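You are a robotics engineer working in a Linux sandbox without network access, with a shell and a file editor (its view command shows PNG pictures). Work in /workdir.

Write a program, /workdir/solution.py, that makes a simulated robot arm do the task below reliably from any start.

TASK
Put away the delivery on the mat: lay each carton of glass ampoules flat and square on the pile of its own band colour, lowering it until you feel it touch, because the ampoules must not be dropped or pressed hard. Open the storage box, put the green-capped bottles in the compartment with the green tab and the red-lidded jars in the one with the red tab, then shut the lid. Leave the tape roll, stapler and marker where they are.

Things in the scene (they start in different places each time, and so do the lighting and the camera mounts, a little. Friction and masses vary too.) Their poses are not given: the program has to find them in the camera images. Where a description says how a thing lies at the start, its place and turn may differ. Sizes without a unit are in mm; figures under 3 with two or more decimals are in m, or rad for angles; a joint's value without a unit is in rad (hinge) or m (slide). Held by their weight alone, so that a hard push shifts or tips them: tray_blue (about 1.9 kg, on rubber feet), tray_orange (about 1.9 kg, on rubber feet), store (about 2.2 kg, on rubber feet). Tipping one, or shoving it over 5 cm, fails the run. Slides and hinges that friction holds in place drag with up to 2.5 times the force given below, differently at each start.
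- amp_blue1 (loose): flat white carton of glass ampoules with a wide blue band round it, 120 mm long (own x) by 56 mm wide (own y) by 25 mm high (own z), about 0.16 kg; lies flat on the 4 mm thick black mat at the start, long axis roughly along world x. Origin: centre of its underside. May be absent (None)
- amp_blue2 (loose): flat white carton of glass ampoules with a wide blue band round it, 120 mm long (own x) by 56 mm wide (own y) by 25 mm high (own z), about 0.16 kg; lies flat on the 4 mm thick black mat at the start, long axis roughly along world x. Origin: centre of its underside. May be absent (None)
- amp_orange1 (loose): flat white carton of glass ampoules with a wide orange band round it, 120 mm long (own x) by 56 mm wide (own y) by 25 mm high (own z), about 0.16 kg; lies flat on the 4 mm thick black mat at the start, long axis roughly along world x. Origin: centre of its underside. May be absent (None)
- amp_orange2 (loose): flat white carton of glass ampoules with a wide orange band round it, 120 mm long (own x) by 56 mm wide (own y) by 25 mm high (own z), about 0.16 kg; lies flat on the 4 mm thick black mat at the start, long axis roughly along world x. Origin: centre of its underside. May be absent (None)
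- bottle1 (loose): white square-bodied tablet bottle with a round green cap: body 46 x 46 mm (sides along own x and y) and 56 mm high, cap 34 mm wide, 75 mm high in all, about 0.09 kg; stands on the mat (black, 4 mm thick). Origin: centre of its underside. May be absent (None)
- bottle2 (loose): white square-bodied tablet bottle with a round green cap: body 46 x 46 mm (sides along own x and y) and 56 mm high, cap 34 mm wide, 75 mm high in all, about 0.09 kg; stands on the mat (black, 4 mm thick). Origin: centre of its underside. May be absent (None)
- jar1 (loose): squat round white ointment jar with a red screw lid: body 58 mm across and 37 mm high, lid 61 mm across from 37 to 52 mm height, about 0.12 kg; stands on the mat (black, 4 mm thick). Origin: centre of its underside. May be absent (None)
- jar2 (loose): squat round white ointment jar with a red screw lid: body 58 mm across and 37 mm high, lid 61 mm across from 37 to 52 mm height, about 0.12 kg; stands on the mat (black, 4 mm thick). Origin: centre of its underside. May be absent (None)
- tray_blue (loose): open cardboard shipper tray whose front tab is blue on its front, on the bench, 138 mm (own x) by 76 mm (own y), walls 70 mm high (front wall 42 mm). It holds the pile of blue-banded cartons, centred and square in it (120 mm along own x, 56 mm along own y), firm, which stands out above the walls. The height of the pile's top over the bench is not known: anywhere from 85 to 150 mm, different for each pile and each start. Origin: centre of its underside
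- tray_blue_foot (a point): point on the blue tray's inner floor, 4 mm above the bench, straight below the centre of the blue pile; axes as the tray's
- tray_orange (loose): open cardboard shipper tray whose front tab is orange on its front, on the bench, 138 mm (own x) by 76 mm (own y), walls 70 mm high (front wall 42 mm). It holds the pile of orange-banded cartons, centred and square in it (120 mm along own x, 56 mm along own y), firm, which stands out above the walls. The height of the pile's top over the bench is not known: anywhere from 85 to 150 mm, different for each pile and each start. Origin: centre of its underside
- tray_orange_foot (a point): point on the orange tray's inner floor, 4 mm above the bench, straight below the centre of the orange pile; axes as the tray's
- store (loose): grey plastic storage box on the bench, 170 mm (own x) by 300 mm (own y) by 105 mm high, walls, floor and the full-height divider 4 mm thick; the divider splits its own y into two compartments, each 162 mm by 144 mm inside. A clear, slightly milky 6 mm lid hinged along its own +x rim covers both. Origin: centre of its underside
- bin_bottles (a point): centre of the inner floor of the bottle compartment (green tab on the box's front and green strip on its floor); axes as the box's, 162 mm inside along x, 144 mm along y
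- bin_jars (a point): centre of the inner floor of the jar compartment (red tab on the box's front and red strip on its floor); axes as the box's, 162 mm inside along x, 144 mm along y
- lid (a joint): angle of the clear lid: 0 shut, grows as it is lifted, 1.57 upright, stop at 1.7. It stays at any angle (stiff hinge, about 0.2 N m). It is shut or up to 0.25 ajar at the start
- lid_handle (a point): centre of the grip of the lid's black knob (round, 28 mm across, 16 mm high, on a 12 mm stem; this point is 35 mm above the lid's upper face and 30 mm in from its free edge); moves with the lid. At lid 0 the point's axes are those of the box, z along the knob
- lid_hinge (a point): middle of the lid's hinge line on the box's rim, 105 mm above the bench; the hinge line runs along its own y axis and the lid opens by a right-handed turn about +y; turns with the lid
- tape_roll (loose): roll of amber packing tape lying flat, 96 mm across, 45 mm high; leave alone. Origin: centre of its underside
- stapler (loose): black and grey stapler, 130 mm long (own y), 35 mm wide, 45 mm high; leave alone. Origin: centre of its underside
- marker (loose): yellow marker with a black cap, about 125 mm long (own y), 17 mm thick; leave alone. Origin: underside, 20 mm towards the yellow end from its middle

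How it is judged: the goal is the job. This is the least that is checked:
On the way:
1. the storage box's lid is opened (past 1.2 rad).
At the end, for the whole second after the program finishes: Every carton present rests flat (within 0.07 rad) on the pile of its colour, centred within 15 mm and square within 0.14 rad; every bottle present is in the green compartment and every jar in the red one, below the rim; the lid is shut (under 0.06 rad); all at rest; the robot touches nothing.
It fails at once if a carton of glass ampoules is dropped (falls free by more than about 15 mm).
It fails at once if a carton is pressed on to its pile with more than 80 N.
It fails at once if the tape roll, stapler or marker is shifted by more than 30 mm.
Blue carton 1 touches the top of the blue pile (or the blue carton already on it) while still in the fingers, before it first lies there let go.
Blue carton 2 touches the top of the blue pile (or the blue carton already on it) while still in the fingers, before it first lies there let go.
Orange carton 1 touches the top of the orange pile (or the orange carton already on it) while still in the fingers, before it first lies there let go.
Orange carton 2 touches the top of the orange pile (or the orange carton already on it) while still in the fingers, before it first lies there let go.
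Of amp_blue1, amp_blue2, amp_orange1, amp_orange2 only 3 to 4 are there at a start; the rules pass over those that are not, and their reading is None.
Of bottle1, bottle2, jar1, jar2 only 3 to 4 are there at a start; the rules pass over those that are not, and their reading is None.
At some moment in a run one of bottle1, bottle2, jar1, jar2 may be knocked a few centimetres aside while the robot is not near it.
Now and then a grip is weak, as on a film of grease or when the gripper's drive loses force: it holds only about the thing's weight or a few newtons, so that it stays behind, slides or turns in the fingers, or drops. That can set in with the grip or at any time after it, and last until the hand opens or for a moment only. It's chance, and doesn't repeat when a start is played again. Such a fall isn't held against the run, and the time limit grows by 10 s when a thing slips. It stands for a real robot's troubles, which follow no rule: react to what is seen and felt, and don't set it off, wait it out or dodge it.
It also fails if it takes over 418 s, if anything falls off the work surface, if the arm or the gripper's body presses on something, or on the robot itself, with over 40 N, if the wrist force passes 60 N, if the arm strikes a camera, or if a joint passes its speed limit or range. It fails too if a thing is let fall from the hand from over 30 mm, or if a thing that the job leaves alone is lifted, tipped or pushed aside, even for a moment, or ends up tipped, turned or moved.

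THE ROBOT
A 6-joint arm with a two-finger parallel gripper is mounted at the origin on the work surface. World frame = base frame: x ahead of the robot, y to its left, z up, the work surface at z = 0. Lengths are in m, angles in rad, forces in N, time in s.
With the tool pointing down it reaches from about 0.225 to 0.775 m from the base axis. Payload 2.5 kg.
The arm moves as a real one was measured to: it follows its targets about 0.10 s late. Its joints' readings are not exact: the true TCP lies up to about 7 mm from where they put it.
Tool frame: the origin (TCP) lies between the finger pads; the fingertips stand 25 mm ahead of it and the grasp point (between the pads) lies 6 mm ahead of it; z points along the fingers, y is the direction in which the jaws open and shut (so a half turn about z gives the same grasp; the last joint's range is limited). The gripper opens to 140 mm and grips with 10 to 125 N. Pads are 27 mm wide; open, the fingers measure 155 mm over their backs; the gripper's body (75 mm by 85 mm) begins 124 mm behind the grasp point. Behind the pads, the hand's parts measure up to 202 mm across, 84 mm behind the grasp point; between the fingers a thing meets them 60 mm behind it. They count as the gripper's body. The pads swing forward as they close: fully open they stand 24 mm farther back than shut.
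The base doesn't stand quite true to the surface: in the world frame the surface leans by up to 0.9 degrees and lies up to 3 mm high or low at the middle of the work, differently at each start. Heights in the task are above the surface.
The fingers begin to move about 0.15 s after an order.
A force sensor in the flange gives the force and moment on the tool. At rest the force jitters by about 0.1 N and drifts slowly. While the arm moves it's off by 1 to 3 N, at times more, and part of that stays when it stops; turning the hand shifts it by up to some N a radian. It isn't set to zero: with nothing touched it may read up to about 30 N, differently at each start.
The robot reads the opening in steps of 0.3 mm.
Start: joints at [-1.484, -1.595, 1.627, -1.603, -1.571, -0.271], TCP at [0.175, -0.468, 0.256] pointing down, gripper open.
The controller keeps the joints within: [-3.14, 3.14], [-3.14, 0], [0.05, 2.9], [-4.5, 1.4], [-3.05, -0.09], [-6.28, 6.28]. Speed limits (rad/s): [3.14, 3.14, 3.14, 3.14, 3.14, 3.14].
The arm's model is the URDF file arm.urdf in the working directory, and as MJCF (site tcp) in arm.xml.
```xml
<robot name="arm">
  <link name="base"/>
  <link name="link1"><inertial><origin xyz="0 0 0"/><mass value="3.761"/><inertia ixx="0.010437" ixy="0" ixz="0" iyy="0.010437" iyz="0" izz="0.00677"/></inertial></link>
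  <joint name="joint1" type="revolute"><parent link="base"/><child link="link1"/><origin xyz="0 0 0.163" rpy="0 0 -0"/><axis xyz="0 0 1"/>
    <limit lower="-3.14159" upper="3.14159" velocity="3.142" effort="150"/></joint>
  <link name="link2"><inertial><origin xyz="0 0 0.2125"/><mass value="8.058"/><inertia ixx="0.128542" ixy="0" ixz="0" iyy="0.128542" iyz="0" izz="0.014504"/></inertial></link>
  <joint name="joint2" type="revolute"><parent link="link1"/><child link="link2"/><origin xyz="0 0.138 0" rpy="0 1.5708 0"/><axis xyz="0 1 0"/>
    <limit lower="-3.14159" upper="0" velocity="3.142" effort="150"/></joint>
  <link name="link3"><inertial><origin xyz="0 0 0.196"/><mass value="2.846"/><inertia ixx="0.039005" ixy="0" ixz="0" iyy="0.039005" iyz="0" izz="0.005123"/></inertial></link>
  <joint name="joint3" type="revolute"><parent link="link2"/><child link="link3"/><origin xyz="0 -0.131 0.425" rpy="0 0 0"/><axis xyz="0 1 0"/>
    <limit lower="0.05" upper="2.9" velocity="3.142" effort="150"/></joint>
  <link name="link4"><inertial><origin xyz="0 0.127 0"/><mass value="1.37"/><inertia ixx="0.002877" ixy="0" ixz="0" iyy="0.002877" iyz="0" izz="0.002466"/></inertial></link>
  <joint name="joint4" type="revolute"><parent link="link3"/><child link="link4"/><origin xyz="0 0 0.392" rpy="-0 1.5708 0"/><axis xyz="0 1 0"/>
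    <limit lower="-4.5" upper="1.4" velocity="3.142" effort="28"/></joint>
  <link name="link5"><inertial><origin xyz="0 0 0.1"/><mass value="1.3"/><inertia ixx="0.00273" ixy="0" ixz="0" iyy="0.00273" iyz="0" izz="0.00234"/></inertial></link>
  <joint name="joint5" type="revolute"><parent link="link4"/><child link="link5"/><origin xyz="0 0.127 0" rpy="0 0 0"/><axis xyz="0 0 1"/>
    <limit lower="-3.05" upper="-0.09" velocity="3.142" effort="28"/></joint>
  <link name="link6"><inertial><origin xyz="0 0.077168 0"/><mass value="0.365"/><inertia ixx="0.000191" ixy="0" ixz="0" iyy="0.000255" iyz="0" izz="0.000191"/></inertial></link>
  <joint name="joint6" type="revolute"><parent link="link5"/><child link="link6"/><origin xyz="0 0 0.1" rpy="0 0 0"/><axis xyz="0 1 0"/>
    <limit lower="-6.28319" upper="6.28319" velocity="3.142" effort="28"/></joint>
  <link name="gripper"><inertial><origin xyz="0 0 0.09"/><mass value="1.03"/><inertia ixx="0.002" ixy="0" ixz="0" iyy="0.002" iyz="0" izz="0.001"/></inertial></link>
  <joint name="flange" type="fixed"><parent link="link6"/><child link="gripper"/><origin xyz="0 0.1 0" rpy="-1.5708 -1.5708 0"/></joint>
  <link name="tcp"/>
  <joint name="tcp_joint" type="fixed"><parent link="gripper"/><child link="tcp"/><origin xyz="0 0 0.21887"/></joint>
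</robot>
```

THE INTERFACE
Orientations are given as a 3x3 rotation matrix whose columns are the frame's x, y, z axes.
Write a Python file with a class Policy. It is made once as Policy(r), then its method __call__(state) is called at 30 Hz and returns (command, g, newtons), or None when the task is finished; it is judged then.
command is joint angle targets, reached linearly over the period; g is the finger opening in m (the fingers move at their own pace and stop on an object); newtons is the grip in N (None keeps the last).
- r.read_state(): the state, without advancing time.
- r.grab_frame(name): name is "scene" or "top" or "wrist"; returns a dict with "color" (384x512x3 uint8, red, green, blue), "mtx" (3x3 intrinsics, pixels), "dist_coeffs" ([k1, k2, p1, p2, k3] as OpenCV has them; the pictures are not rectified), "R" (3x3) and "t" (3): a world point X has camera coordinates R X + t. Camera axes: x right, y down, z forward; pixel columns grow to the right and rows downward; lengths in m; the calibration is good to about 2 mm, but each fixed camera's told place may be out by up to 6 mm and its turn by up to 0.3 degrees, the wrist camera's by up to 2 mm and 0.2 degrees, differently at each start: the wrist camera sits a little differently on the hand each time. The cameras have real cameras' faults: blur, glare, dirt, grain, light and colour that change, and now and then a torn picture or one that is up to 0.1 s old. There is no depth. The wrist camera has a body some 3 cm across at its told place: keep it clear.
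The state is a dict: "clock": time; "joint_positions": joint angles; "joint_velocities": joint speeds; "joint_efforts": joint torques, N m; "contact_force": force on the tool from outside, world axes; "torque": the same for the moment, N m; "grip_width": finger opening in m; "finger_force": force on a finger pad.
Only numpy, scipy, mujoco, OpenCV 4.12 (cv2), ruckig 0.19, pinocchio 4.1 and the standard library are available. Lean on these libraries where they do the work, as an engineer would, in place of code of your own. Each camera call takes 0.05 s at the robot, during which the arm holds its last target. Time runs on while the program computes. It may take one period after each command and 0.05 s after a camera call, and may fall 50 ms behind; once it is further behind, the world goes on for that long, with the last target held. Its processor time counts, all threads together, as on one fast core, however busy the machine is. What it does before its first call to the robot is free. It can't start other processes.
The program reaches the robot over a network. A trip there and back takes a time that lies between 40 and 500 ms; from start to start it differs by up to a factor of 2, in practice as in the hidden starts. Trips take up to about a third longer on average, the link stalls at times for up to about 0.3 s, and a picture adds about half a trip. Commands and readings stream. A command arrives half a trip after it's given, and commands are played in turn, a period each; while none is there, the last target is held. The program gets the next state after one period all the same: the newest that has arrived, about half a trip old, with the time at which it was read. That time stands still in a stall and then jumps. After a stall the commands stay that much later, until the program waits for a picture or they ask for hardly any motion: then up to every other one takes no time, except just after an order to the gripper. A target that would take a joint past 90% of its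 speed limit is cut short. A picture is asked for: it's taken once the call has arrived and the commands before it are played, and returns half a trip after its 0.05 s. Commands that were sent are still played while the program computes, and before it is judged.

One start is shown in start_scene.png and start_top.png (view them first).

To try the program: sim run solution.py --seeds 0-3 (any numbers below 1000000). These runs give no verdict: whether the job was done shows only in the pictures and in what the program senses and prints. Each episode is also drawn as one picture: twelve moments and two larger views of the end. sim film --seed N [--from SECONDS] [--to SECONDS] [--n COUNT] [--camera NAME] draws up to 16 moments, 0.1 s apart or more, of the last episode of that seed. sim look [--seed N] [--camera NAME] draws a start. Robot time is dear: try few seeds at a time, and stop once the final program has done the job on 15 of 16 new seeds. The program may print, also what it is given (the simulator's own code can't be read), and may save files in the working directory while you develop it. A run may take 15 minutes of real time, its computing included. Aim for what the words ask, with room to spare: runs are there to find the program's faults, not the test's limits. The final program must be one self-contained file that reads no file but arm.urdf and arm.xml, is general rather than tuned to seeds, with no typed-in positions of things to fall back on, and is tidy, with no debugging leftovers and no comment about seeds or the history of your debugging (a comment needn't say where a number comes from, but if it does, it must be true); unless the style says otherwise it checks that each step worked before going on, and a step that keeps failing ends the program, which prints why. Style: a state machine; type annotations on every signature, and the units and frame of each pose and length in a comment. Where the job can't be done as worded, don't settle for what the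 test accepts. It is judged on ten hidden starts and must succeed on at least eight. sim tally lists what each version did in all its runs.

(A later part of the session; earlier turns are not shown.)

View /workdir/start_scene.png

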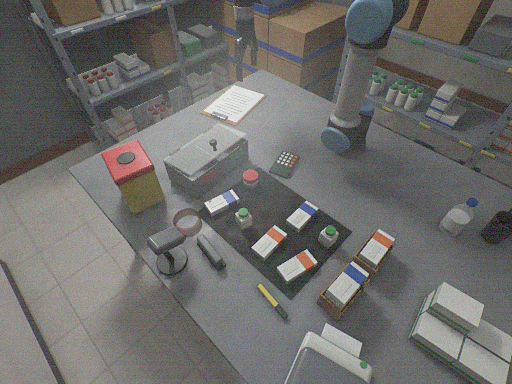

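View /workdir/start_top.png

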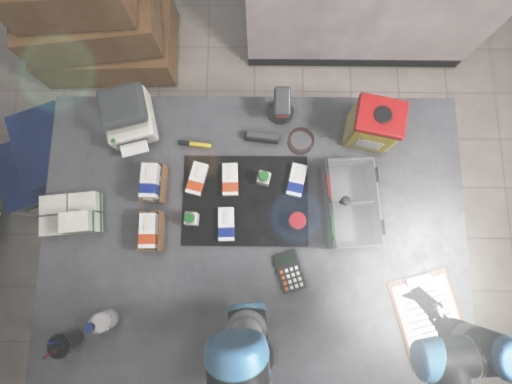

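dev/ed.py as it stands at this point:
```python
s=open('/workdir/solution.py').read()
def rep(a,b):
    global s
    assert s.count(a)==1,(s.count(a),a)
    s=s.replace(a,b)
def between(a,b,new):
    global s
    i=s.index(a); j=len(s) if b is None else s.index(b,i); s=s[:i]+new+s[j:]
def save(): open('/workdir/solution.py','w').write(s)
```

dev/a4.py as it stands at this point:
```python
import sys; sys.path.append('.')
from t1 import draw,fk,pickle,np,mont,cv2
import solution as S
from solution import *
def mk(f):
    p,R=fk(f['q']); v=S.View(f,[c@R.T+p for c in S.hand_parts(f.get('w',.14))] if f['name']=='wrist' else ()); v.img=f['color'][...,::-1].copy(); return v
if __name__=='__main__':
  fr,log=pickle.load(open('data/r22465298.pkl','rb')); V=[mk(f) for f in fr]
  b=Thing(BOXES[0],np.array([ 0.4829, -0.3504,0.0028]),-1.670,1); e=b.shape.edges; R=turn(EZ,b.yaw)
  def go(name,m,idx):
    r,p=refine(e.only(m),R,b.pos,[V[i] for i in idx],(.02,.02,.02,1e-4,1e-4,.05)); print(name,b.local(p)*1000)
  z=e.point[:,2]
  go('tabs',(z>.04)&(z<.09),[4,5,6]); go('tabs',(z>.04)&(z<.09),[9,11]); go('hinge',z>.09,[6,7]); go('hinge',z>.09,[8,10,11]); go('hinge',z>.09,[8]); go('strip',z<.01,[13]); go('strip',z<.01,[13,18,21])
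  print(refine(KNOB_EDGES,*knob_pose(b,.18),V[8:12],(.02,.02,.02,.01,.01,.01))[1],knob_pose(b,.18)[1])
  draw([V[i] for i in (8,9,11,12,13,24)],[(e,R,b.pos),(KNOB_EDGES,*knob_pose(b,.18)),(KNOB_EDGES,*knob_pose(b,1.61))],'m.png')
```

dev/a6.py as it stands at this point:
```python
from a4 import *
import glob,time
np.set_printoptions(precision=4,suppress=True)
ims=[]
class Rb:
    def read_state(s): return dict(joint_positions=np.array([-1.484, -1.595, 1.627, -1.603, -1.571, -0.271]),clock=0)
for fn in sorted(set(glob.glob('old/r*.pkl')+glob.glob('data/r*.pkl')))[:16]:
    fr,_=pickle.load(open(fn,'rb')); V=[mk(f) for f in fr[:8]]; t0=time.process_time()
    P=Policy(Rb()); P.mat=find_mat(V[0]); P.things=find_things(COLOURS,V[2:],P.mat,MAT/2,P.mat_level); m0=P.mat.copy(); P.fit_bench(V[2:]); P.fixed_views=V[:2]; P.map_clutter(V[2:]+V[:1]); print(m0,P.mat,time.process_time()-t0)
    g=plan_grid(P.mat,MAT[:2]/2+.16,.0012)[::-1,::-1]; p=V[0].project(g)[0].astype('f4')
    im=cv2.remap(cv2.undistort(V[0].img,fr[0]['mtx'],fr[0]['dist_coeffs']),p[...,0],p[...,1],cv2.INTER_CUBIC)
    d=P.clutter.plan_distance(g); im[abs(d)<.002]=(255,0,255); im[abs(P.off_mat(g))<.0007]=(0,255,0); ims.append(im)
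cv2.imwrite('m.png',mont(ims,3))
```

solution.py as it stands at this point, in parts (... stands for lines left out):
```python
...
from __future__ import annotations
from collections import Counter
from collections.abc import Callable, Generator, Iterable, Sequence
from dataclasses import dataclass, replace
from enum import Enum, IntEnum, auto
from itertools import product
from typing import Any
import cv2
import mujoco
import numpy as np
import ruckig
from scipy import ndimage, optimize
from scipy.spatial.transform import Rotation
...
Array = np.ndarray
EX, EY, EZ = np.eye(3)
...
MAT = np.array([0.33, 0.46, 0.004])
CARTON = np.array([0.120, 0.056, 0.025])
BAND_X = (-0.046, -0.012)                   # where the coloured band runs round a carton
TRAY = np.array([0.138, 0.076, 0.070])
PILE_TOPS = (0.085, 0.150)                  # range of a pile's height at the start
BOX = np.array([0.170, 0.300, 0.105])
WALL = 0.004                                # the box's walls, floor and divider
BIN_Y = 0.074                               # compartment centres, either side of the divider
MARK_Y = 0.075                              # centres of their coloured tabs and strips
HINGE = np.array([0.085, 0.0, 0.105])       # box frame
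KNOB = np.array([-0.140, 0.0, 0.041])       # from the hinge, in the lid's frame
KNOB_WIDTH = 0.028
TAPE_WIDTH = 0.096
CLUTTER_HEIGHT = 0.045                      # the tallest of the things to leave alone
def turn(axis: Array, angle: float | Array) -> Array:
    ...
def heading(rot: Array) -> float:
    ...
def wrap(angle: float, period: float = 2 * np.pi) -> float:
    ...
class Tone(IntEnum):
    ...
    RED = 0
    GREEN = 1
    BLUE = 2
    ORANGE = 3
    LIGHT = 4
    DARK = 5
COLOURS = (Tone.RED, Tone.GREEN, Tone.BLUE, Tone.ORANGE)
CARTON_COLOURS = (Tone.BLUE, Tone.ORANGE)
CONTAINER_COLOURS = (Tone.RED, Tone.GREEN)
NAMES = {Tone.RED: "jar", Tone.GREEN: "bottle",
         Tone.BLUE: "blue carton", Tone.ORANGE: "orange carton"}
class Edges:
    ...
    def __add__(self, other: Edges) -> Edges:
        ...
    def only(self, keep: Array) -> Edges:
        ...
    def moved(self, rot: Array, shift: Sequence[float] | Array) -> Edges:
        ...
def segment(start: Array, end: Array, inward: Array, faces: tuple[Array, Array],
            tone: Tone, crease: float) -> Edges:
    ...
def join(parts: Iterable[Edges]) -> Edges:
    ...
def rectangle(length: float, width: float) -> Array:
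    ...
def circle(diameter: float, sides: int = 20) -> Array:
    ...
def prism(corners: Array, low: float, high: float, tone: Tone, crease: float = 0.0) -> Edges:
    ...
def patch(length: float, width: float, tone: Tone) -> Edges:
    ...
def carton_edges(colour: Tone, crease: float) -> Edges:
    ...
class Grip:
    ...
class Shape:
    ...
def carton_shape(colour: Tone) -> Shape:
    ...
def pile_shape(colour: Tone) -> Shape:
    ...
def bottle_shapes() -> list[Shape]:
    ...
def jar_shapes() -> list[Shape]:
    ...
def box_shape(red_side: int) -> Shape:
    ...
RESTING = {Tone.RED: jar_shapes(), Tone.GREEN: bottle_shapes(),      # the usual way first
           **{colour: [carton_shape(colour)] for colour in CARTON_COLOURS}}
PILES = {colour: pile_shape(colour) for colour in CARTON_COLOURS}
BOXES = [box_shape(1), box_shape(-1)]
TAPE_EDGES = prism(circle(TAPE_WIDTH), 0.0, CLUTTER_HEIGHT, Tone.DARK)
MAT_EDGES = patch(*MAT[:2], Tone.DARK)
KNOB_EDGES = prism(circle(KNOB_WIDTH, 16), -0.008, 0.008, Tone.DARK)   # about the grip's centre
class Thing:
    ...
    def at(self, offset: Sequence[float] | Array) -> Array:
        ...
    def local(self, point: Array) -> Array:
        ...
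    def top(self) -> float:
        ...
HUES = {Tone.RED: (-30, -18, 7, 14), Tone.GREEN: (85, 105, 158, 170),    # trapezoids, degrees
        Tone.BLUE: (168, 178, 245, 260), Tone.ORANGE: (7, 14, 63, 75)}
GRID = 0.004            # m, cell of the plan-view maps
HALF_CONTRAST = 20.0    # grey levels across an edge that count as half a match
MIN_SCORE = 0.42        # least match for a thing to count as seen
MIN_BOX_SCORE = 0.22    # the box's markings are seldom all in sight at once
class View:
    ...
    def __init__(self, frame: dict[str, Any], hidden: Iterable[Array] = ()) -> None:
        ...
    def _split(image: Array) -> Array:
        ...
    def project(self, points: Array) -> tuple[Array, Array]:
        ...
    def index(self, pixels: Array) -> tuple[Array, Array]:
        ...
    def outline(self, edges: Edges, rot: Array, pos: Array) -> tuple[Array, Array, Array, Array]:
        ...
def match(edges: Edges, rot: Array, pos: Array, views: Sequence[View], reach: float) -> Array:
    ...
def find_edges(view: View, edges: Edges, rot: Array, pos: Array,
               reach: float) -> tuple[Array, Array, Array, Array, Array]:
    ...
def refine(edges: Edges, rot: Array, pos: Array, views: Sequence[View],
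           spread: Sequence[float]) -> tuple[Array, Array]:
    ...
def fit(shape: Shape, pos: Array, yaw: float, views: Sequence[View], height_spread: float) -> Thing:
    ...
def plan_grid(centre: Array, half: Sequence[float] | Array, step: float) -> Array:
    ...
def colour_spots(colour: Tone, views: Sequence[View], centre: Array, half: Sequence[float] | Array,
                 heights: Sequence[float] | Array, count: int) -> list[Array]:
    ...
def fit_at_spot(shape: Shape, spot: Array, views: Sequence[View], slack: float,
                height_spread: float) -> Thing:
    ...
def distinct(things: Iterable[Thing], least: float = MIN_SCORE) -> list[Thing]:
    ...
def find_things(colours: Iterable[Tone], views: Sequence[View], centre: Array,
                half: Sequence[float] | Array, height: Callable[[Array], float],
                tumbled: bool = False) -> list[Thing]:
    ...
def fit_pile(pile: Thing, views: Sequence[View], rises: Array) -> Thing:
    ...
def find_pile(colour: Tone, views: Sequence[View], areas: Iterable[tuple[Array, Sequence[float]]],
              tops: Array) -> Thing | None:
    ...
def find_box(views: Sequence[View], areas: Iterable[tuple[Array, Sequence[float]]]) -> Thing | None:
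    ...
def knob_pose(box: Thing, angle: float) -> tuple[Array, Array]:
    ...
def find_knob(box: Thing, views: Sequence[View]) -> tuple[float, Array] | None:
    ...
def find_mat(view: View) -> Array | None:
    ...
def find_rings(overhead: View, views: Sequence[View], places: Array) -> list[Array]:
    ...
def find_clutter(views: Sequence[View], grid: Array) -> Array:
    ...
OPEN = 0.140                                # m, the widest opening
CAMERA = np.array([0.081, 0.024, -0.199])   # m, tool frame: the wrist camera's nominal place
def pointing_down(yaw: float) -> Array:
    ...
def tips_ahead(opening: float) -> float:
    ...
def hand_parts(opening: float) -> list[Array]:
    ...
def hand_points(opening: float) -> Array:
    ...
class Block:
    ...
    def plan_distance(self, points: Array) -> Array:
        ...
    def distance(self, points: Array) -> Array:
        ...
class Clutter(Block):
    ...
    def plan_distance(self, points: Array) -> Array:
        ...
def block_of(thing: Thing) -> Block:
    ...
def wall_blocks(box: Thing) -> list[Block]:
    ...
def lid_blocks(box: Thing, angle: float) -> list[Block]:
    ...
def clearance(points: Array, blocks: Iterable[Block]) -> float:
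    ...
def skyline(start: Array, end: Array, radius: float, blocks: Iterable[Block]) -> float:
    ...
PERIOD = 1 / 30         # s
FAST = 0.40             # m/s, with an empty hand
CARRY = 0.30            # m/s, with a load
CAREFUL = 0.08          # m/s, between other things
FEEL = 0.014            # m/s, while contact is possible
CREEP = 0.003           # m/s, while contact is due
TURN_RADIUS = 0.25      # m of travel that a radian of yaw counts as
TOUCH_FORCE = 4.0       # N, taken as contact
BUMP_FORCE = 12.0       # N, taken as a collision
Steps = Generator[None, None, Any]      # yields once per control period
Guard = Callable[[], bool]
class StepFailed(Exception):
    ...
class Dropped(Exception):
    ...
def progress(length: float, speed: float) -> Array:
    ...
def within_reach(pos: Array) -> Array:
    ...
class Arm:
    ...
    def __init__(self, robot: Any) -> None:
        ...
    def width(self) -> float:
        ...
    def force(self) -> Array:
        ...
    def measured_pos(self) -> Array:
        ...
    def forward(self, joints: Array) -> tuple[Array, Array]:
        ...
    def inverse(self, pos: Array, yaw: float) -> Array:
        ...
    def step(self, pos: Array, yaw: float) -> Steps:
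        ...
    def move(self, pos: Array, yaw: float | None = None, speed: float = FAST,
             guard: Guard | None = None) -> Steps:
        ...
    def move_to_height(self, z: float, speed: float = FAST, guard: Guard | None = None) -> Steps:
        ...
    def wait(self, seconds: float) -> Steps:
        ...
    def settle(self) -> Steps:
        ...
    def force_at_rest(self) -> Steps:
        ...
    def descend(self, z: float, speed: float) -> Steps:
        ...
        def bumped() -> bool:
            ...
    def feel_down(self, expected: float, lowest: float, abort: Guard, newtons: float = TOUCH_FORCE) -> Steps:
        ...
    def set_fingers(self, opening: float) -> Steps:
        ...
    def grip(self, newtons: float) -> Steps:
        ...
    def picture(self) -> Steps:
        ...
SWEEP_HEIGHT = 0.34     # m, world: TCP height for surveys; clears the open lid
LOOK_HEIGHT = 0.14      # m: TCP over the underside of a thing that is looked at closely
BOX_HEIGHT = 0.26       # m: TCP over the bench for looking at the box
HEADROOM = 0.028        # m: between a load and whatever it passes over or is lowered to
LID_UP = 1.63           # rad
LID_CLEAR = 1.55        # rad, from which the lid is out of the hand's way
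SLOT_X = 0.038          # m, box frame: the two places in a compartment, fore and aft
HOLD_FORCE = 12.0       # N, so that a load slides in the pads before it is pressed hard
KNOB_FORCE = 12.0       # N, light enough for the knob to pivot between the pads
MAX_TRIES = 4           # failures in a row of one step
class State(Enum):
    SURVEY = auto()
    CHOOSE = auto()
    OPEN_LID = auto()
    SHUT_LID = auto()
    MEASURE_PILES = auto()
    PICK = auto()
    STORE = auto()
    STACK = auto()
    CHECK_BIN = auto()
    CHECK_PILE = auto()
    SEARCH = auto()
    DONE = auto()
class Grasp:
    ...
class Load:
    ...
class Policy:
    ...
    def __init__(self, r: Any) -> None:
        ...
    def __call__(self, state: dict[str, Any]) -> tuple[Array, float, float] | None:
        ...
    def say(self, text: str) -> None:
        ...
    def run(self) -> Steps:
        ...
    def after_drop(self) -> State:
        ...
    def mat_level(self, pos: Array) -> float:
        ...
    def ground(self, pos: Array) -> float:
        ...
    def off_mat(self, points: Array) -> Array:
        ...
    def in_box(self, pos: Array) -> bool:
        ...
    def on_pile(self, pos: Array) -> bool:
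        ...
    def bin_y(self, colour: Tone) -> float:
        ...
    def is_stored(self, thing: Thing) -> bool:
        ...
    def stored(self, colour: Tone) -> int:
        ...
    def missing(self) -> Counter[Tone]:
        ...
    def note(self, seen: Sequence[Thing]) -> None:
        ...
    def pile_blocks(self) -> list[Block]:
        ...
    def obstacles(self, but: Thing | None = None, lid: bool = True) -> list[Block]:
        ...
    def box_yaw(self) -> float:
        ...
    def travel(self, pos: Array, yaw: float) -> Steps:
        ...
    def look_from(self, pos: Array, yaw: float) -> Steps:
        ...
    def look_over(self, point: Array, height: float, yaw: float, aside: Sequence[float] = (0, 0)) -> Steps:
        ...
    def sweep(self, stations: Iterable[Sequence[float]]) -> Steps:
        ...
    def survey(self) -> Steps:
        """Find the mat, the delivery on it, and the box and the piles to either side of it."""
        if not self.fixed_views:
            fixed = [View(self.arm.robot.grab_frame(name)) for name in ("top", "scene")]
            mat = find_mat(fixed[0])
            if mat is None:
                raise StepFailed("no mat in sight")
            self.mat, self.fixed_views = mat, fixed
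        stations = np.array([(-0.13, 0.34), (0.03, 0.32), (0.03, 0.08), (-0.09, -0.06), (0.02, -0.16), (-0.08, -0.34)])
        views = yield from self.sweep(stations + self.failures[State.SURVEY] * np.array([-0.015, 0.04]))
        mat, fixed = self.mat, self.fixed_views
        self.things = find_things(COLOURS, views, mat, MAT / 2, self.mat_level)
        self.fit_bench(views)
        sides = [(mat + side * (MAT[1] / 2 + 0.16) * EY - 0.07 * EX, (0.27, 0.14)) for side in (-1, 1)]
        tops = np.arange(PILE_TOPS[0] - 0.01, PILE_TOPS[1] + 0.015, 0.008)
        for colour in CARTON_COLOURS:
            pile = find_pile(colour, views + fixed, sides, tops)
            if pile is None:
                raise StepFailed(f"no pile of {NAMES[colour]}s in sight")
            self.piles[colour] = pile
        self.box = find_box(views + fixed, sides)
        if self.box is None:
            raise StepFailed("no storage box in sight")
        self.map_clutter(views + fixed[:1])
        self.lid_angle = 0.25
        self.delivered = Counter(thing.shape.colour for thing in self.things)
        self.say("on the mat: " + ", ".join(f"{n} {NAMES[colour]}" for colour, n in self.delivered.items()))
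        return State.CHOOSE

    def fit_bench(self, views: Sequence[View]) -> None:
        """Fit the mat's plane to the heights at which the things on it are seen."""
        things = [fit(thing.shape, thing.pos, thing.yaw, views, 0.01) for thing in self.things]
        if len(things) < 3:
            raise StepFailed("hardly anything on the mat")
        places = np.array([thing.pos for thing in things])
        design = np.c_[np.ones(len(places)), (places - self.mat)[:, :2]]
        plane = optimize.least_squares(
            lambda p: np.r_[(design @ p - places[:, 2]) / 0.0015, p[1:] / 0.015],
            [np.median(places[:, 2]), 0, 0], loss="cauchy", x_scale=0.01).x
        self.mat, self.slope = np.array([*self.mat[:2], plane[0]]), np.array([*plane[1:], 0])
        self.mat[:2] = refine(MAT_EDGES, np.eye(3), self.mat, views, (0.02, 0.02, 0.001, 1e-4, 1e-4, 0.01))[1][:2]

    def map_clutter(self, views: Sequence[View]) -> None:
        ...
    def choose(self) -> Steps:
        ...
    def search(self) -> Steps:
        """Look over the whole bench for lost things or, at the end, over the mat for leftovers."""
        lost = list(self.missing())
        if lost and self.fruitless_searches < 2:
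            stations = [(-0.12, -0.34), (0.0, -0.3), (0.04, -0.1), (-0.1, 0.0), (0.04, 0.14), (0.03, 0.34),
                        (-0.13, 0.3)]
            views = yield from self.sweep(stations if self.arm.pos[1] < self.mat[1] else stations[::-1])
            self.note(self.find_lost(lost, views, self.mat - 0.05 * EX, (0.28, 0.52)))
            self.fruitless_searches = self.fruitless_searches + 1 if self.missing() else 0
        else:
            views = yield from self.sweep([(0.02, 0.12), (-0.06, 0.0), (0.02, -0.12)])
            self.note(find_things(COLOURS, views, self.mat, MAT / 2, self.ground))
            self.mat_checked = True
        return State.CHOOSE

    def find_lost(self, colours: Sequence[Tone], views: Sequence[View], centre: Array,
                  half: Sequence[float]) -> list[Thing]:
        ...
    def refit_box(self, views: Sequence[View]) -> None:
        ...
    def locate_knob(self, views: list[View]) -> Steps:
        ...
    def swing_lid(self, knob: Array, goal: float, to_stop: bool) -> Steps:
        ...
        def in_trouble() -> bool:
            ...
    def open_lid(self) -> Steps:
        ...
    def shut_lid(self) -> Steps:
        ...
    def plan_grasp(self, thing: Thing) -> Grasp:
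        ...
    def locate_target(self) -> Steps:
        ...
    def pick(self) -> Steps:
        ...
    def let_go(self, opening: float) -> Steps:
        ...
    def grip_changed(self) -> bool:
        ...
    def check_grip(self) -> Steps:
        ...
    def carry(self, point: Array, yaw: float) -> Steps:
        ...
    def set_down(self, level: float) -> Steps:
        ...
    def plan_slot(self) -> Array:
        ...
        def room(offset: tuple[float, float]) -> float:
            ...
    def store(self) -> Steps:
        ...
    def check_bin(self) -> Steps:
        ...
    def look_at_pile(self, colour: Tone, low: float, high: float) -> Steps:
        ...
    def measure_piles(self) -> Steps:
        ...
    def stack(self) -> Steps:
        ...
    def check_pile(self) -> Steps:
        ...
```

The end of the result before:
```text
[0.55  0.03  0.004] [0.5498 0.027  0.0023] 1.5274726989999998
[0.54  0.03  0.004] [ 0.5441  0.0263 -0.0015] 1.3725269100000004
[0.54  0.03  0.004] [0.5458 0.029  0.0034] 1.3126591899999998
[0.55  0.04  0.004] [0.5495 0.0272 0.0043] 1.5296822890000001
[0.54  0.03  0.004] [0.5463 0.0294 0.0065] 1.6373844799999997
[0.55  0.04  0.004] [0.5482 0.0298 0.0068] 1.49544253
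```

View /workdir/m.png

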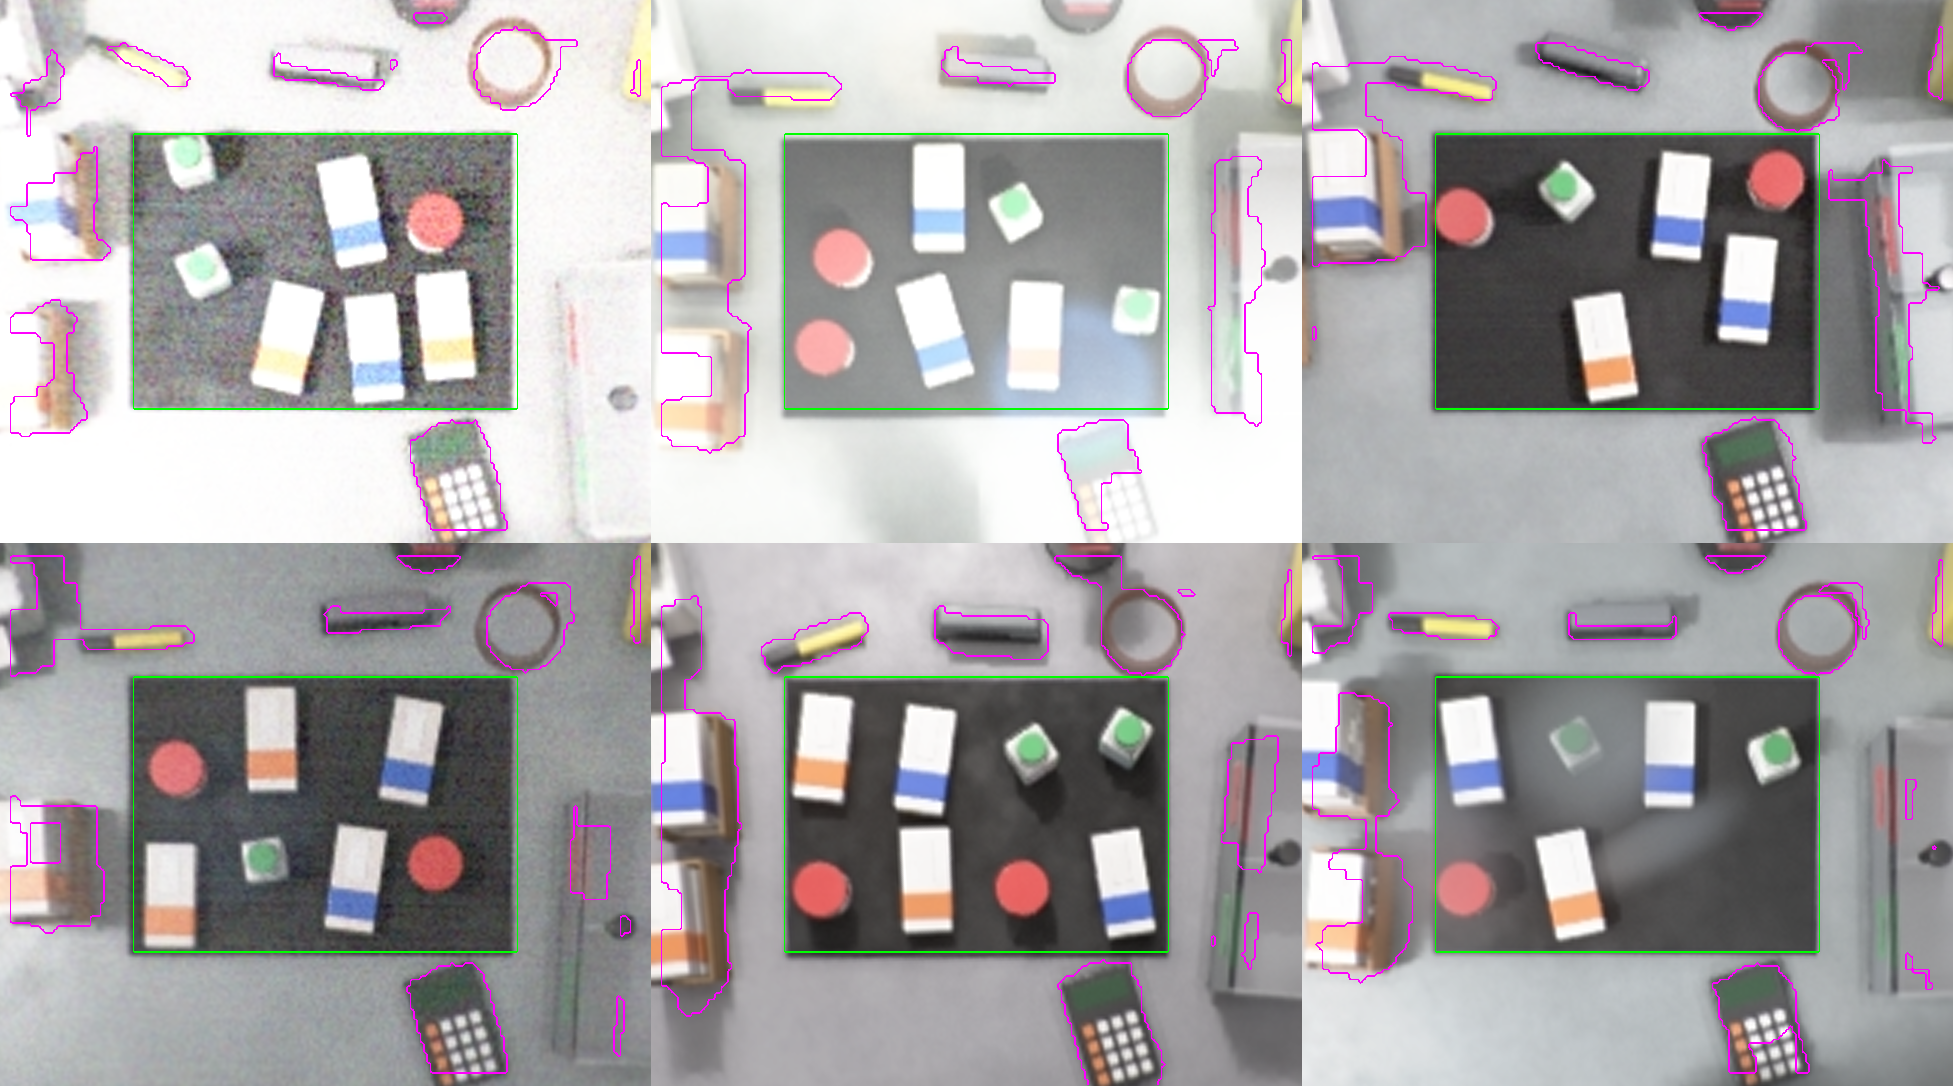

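```bash
cd /workdir; cat > dev/e7.py <<'E'
from ed import *
rep("self.things = find_things(COLOURS, views, mat, MAT / 2, self.mat_level)","self.things = self.find_delivery(views)")
rep("self.note(find_things(COLOURS, views, self.mat, MAT / 2, self.ground))","self.note([thing for thing in self.find_delivery(views) if not self.in_box(thing.pos)])")
rep("    def fit_bench(",'''    def find_delivery(self, views: Sequence[View]) -> list[Thing]:
        """What stands on the mat, and bottles and jars that have been knocked off it."""
        return distinct(find_things(CARTON_COLOURS, views, self.mat, MAT / 2, self.ground)
                        + find_things(CONTAINER_COLOURS, views, self.mat, MAT / 2 + 0.08, self.ground))

    def fit_bench(''')
save()
E
cd dev; python e7.py; cd ..; mv data/r* old/; time ./go 12,14,15,16
```

```text
seed 12: ran (218.12 s, 4.69 s of it while the program computed)
  peaks (forces smoothed over 0.04 s; joint_speed as a share of its limit): {'wrist_N': 46.55, 'joint_speed': 0.65}
  printed:
    id 1902361
      14.0 s  on the mat: 1 orange carton, 2 blue carton, 2 jar, 1 bottle
      38.6 s  lid open at 1.59 rad
      59.4 s  jar stored
      67.9 s  PICK failed: the bottle has moved
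      87.9 s  bottle stored
     109.6 s  jar stored
     131.7 s  lid shut
     163.1 s  blue carton stacked, 1.2 mm off and 0.001 rad askew
     185.9 s  blue carton stacked, 1.3 mm off and 0.001 rad askew
     209.6 s  orange carton stacked, 1.1 mm off and 0.001 rad askew
     216.5 s  everything is put away
seed 14: ran (226.46 s, 4.7 s of it while the program computed)
  peaks (forces smoothed over 0.04 s; joint_speed as a share of its limit): {'wrist_N': 25.99, 'joint_speed': 0.53}
  printed:
    id 1259330
      12.9 s  on the mat: 2 orange carton, 1 blue carton, 2 jar, 2 bottle
      35.2 s  lid open at 1.61 rad
      57.1 s  jar stored
      61.0 s  PICK failed: the jar has moved
      81.5 s  jar stored
     101.7 s  bottle stored
     124.2 s  bottle stored
     144.7 s  lid shut
     175.5 s  blue carton stacked, 1.8 mm off and 0.003 rad askew
     196.1 s  orange carton stacked, 2.1 mm off and 0.002 rad askew
     218.2 s  orange carton stacked, 2.1 mm off and 0.001 rad askew
     224.9 s  everything is put away
seed 15: ran (215.5 s, 4.6 s of it while the program computed)
  peaks (forces smoothed over 0.04 s; joint_speed as a share of its limit): {'wrist_N': 25.39, 'joint_speed': 0.53}
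  printed:
    id 755594
      13.8 s  on the mat: 2 blue carton, 1 orange carton, 2 jar, 1 bottle
      37.8 s  lid open at 1.62 rad
      44.3 s  PICK failed: the jar has moved
      64.3 s  jar stored
      87.4 s  jar stored
     110.7 s  bottle stored
     131.5 s  lid shut
     162.5 s  orange carton stacked, 1.2 mm off and 0.001 rad askew
     184.9 s  blue carton stacked, 0.9 mm off and 0.001 rad askew
     207.3 s  blue carton stacked, 0.7 mm off and 0.000 rad askew
     213.9 s  everything is put away
seed 16: ran (227.18 s, 5.23 s of it while the program computed)
  peaks (forces smoothed over 0.04 s; joint_speed as a share of its limit): {'wrist_N': 28.39, 'joint_speed': 0.63}
  printed:
    id 1227840
      13.5 s  on the mat: 1 blue carton, 2 orange carton, 2 jar, 2 bottle
      38.4 s  lid open at 1.61 rad
      59.9 s  jar stored
      79.3 s  bottle stored
     100.2 s  bottle stored
     120.6 s  jar stored
     142.0 s  lid shut
     173.9 s  orange carton stacked, 1.4 mm off and 0.003 rad askew
     196.2 s  blue carton stacked, 1.2 mm off and 0.000 rad askew
     218.9 s  orange carton stacked, 1.5 mm off and 0.003 rad askew
     225.6 s  everything is put away
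seed 12 drawn, picture: /workdir/pics/film_16_12.png
seed 14 drawn, picture: /workdir/pics/film_16_14.png
seed 15 drawn, picture: /workdir/pics/film_16_15.png
seed 16 drawn, picture: /workdir/pics/film_16_16.png
4 run

real	3m40.156s
user	0m0.024s
sys	0m0.010s
```

```bash
cd /workdir; cat data/r1902361.txt; grep -h feel data/r{1259330,755594,1227840}.txt; python - <<'E'
import pickle,numpy as np
fr,log=pickle.load(open('data/r1902361.pkl','rb'))
F=np.array([l[0]['contact_force'] for l in log]); d=np.linalg.norm(F-np.median(F,0),axis=1); i=d.argmax(); print(log[i][0]['clock'],d[i])
E
```

View /workdir/pics/film_16_12.png

```text
   0.0      find_mat #2 cpu0.04 [0.54  0.03  0.004]
  14.0      find_things #8 cpu0.46 ORANGE[0] [0.4569 0.0512 0.0009] 0.150 s0.85 | BLUE[0] [ 0.5247 -0.1197  0.0034] -0.105 s0.84 | BLUE[0] [ 0.6255 -0.0419  0.0053] -0.118 s0.83
  14.0      find_things #8 cpu0.30 RED[0] [0.6103 0.2154 0.0063] -0.000 s0.76 | RED[0] [ 0.6501 -0.1531  0.0057] 0.000 s0.75 | GREEN[0] [0.6421 0.0944 0.0053] 0.779 s0.73
  14.0      bench [0.5458 0.029  0.0034] [0.0309 0.0003 0.    ]
  14.0      find_pile #8 cpu0.24 BLUE[] [0.6258 0.3404 0.0957] 0.069 s0.81
  14.0      find_pile #8 cpu0.79 ORANGE[] [0.5017 0.4529 0.0969] 0.048 s0.71
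  14.0      find_box #8 cpu1.30 RED[] [ 0.5209 -0.3573  0.0066] -1.481 s0.64
  14.0 == on the mat: 1 orange carton, 2 blue carton, 2 jar, 1 bottle
  22.1      box RED[] [ 0.5234 -0.3548 -0.0004] -1.480 s0.50
  25.4      find_knob #12 cpu0.04 (0.23518122748377002, array([ 0.5183, -0.3093,  0.1796]))
  38.6      find_knob #14 cpu0.02 (1.588449953607149, array([ 0.5346, -0.4841,  0.2479]))
  38.6 == lid open at 1.59 rad
  41.1      box RED[] [ 0.5232 -0.3541 -0.0013] -1.480 s0.65
  44.9      find_things #17 cpu0.16 BLUE[0] [ 0.6243 -0.0376  0.0064] -0.119 s0.83 | RED[0] [ 0.6501 -0.1488  0.0095] 0.000 s0.68 | BLUE[0] [ 0.5221 -0.1161  0.0017] -0.096 s0.68
  50.0      picked Grasp(pos=array([ 0.6501, -0.1488,  0.0652]), yaw=0.7853981935405789, opening=0.08499999999999999, width=0.061, room=0.012) w 0.060279
  50.0      slot [-0.038   0.074   0.0062]
  56.8      feel True above expected 16.7 peak 37.0 end [-8.5411  8.1116 36.9986]
  59.4      find_things #18 cpu0.01 RED[0] [ 0.5942 -0.3086  0.005 ] 0.000 s0.51
  59.4 == jar stored
  63.8      find_things #20 cpu0.10 RED[0] [0.6079 0.2189 0.0069] -0.000 s0.81 | GREEN[0] [0.7526 0.1056 0.0048] 1.004 s0.75 | BLUE[0] [ 0.6211 -0.0395  0.0079] -0.127 s0.53
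  67.9      find_things #22 cpu0.13 GREEN[0] [0.7526 0.1054 0.0056] 1.013 s0.75
  67.9      find_things #22 cpu0.12 GREEN[0] [0.7512 0.1055 0.012 ] 1.004 s0.75
  67.9 == PICK failed: the bottle has moved
  72.1      find_things #24 cpu0.16 RED[0] [0.6061 0.221  0.0049] 0.000 s0.79 | BLUE[0] [ 0.6184 -0.0383  0.0044] -0.123 s0.78 | GREEN[0] [0.7503 0.1082 0.0053] 0.974 s0.75
  77.3      picked Grasp(pos=array([0.7503, 0.1082, 0.0906]), yaw=0.9737085686924094, opening=0.058, width=0.034, room=0.012) w 0.032827999999999996
  77.3      slot [-0.038  -0.074   0.0016]
  85.3      feel True above expected 9.1 peak 40.9 end [-10.6592  11.6349  40.9008]
  87.9      find_things #25 cpu0.01 GREEN[0] [ 0.4462 -0.3223 -0.0002] 0.126 s0.82
  87.9 == bottle stored
  92.6      find_things #27 cpu0.15 RED[0] [0.6061 0.2182 0.0072] 0.000 s0.67
  98.0      picked Grasp(pos=array([0.6061, 0.2182, 0.0629]), yaw=1.047197612111951, opening=0.08499999999999999, width=0.061, room=0.012) w 0.060279
  98.0      slot [0.038  0.074  0.0063]
 106.4      feel True above expected 5.8 peak 10.2 end [-1.8582  2.8299  9.4738]
 109.6      find_things #28 cpu0.01 RED[0] [ 0.6004 -0.3881  0.0052] -0.000 s0.75 | RED[0] [ 0.5943 -0.3088  0.0051] 0.000 s0.51
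 109.6 == jar stored
 113.5      find_knob #30 cpu0.02 (1.6039828649217744, array([ 0.5343, -0.4852,  0.2452]))
 126.8      feel True above expected -2.8 peak 17.4 end [-4.5916 14.3657 16.9238]
 131.7      find_knob #32 cpu0.02 (0.006117764993462005, array([ 0.5171, -0.2988,  0.1458]))
 131.7 == lid shut
 136.7      find_pile #34 cpu0.06 BLUE[] [0.6244 0.3414 0.0997] 0.052 s0.83
 140.2      find_pile #36 cpu0.09 ORANGE[] [0.4987 0.4535 0.0995] 0.036 s0.83
 145.0      find_things #38 cpu0.17 BLUE[0] [ 0.5257 -0.1184  0.0092] -0.102 s0.86 | BLUE[0] [ 0.6248 -0.0402  0.0095] -0.119 s0.80 | ORANGE[0] [0.458  0.0523 0.0034] 0.157 s0.55
 150.0      picked Grasp(pos=array([ 0.5257, -0.1184,  0.0385]), yaw=-0.10244103375548219, opening=np.float64(0.08), width=np.float64(0.056), room=0.012) w 0.055467999999999996
 159.0      feel True above expected 0.9 peak 13.4 end [-4.4679 -1.4264 13.4381]
 163.1      find_pile #40 cpu0.07 BLUE[] [0.6245 0.3402 0.1251] 0.051 s0.83
 163.1 == blue carton stacked, 1.2 mm off and 0.001 rad askew
 167.3      find_things #42 cpu0.09 BLUE[0] [ 0.6229 -0.038   0.0101] -0.120 s0.86
 172.2      picked Grasp(pos=array([ 0.6229, -0.038 ,  0.0394]), yaw=-0.1198025027476377, opening=np.float64(0.08), width=np.float64(0.056), room=0.012) w 0.055467999999999996
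 181.8      feel True above expected -1.6 peak 12.5 end [-4.0262 -1.4871 12.4703]
 185.9      find_pile #44 cpu0.07 BLUE[] [0.6244 0.3401 0.1499] 0.052 s0.82
 185.9 == blue carton stacked, 1.3 mm off and 0.001 rad askew
 190.0      find_things #46 cpu0.08 ORANGE[0] [0.4566 0.0506 0.0064] 0.149 s0.86
 194.8      picked Grasp(pos=array([0.4566, 0.0506, 0.0357]), yaw=0.14855372793401767, opening=np.float64(0.08), width=np.float64(0.056), room=0.012) w 0.055467999999999996
 205.4      feel True above expected -2.2 peak 12.7 end [-3.1118 -2.7203 12.6257]
 209.6      find_pile #48 cpu0.05 ORANGE[] [0.4985 0.4524 0.1244] 0.034 s0.84
 209.6 == orange carton stacked, 1.1 mm off and 0.001 rad askew
 215.8      find_things #51 cpu0.04 
 215.8      find_things #51 cpu0.08 
 216.5 == everything is put away
  54.4      feel True above expected 0.7 peak 10.0 end [0.2734 0.3271 2.0535]
  78.5      feel True above expected -0.7 peak 10.0 end [-0.4335 -0.369   0.4999]
  99.1      feel True above expected 2.2 peak 11.8 end [-0.5789 -0.9879  0.6602]
 121.1      feel True above expected 0.1 peak 13.8 end [-2.1422  2.3558 10.8585]
 140.3      feel True above expected -3.0 peak 14.3 end [7.4473 5.6468 3.4861]
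 171.7      feel True above expected -1.1 peak 11.4 end [-1.0277 -1.0603  4.554 ]
 192.4      feel True above expected 0.2 peak 10.2 end [0.2983 0.5927 0.1623]
 214.3      feel True above expected -1.5 peak 11.0 end [-0.3935 -0.3931  1.7764]
  61.7      feel True above expected 0.6 peak 13.0 end [-2.2194  3.3068 12.6674]
  84.2      feel True above expected -1.8 peak 11.5 end [-2.3925  2.6929 11.4833]
 108.0      feel True above expected -0.6 peak 13.9 end [-2.5896  2.6394 13.8998]
 126.9      feel True above expected 0.0 peak 17.5 end [-1.1208  8.5025  5.8785]
 158.5      feel True above expected -0.5 peak 14.5 end [-4.4233 -2.8651 14.4798]
 180.9      feel True above expected -1.2 peak 13.0 end [-4.005  -2.3098 13.0329]
 203.3      feel True above expected -1.5 peak 12.3 end [-3.8647 -1.8423 12.3482]
  57.3      feel True above expected 4.9 peak 13.9 end [-1.4364  2.6497 13.8779]
  76.7      feel True above expected 5.4 peak 11.2 end [-2.4982  3.0026 11.1495]
  97.1      feel True above expected 7.4 peak 24.2 end [-2.2643  6.0777 24.1895]
 117.5      feel True above expected 8.2 peak 29.1 end [-4.7338  5.9066 29.0638]
 137.2      feel True above expected -2.2 peak 18.1 end [ 0.7938 13.2494 18.1368]
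 170.0      feel True above expected -1.1 peak 9.8 end [-0.3858  0.0855  2.114 ]
 192.3      feel True above expected -1.1 peak 14.2 end [-3.406  -1.634  14.1514]
 215.0      feel True above expected -2.1 peak 11.4 end [-2.0804 -1.3726 11.4283]
56.9 47.455297549344316
```

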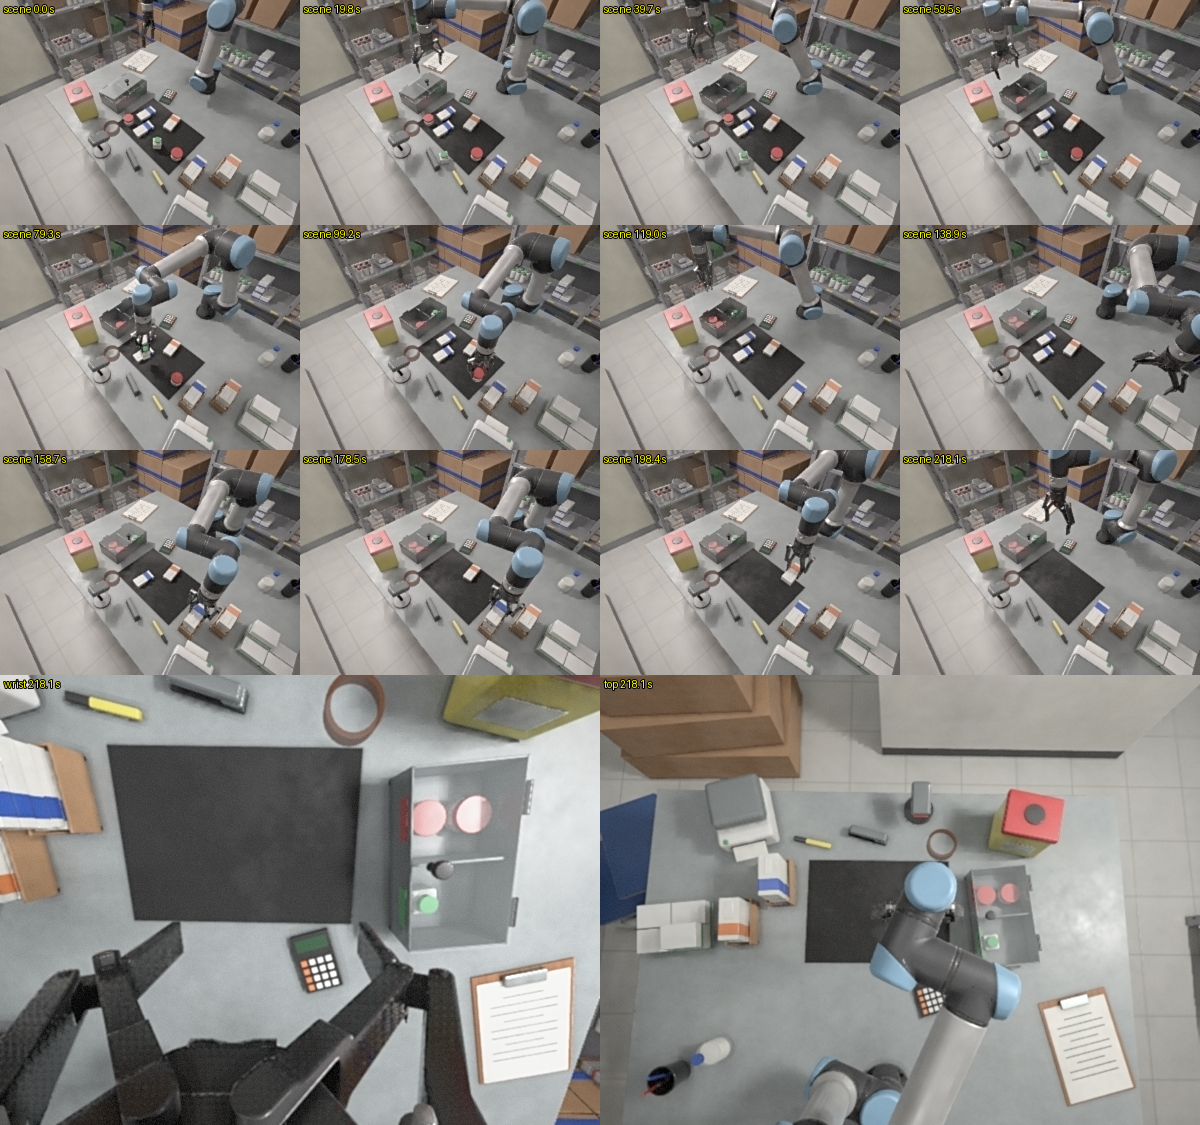

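```bash
cd /workdir; cat > dev/a7.py <<'E'
from a4 import *
import glob,re
np.set_printoptions(precision=4,suppress=True)
for fn in sorted(glob.glob('data/r*.pkl')+['old/r1413484.pkl','old/r1748373.pkl','old/r2901670.pkl']):
    fr,_=pickle.load(open(fn,'rb')); t=open(fn[:-3]+'txt').read(); V=[mk(f) for f in fr[:15]]
    m=re.search(r'find_box.*?\[\] \[(.*?)\] (\S+)',t); p=np.array(m[1].split(),float); y=float(m[2])
    sl=[float(x.split()[-1]) for x in re.findall(r'slot \[(.*?)\]',t)]; ab=[float(x) for x in re.findall(r'expected (\S+)',t)][:len(sl)]
    b=fit(BOXES[0],p,y,V[8:10],.003); b2=fit(BOXES[0],b.pos,y,V[8:15],.01)
    bz=float(re.findall(r'  box .*?\[\] \[(.*?)\]',t)[-1].split()[-1])
    print(fn,'survey %.1f close %.1f %.1f used %.1f'%(p[2]*1e3,b.pos[2]*1e3,b2.pos[2]*1e3,bz*1e3),'touch',[round((s+bz-.004)*1e3+a,1) for s,a in zip(sl,ab)], 'knob', re.findall(r'find_knob.*?\((.{6}).*?(\S+)\]',t)[-1])
E
python dev/a7.py
```

```text
data/r1227840.pkl survey 8.5 close 11.0 11.1 used -1.0 touch [3.8, 4.5, 6.1, 6.7] knob ('0.0164', '0.1474')
data/r1259330.pkl survey 4.3 close 6.5 7.0 used 3.5 touch [5.0, 4.0, 3.2, 1.5] knob ('-0.013', '0.1473')
data/r1902361.pkl survey 6.6 close 8.2 8.7 used -1.3 touch [17.6, 5.4, 6.8] knob ('0.0061', '0.1458')
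data/r755594.pkl survey -3.1 close -1.0 -0.7 used -4.2 touch [-2.9, -5.8, -6.6] knob ('-0.006', '0.1405')
old/r1413484.pkl survey 1.8 close 7.3 8.8 used -2.6 touch [2.5, 3.8, 5.8] knob ('0.0261', '0.1473')
old/r1748373.pkl survey 1.1 close 2.9 2.8 used -1.6 touch [-3.3, -12.5, 0.4, 13.9] knob ('0.0044', '0.1451')
old/r2901670.pkl survey 2.4 close 6.1 7.1 used 0.6 touch [2.7, 0.9, 3.3] knob ('0.0197', '0.1493')
```

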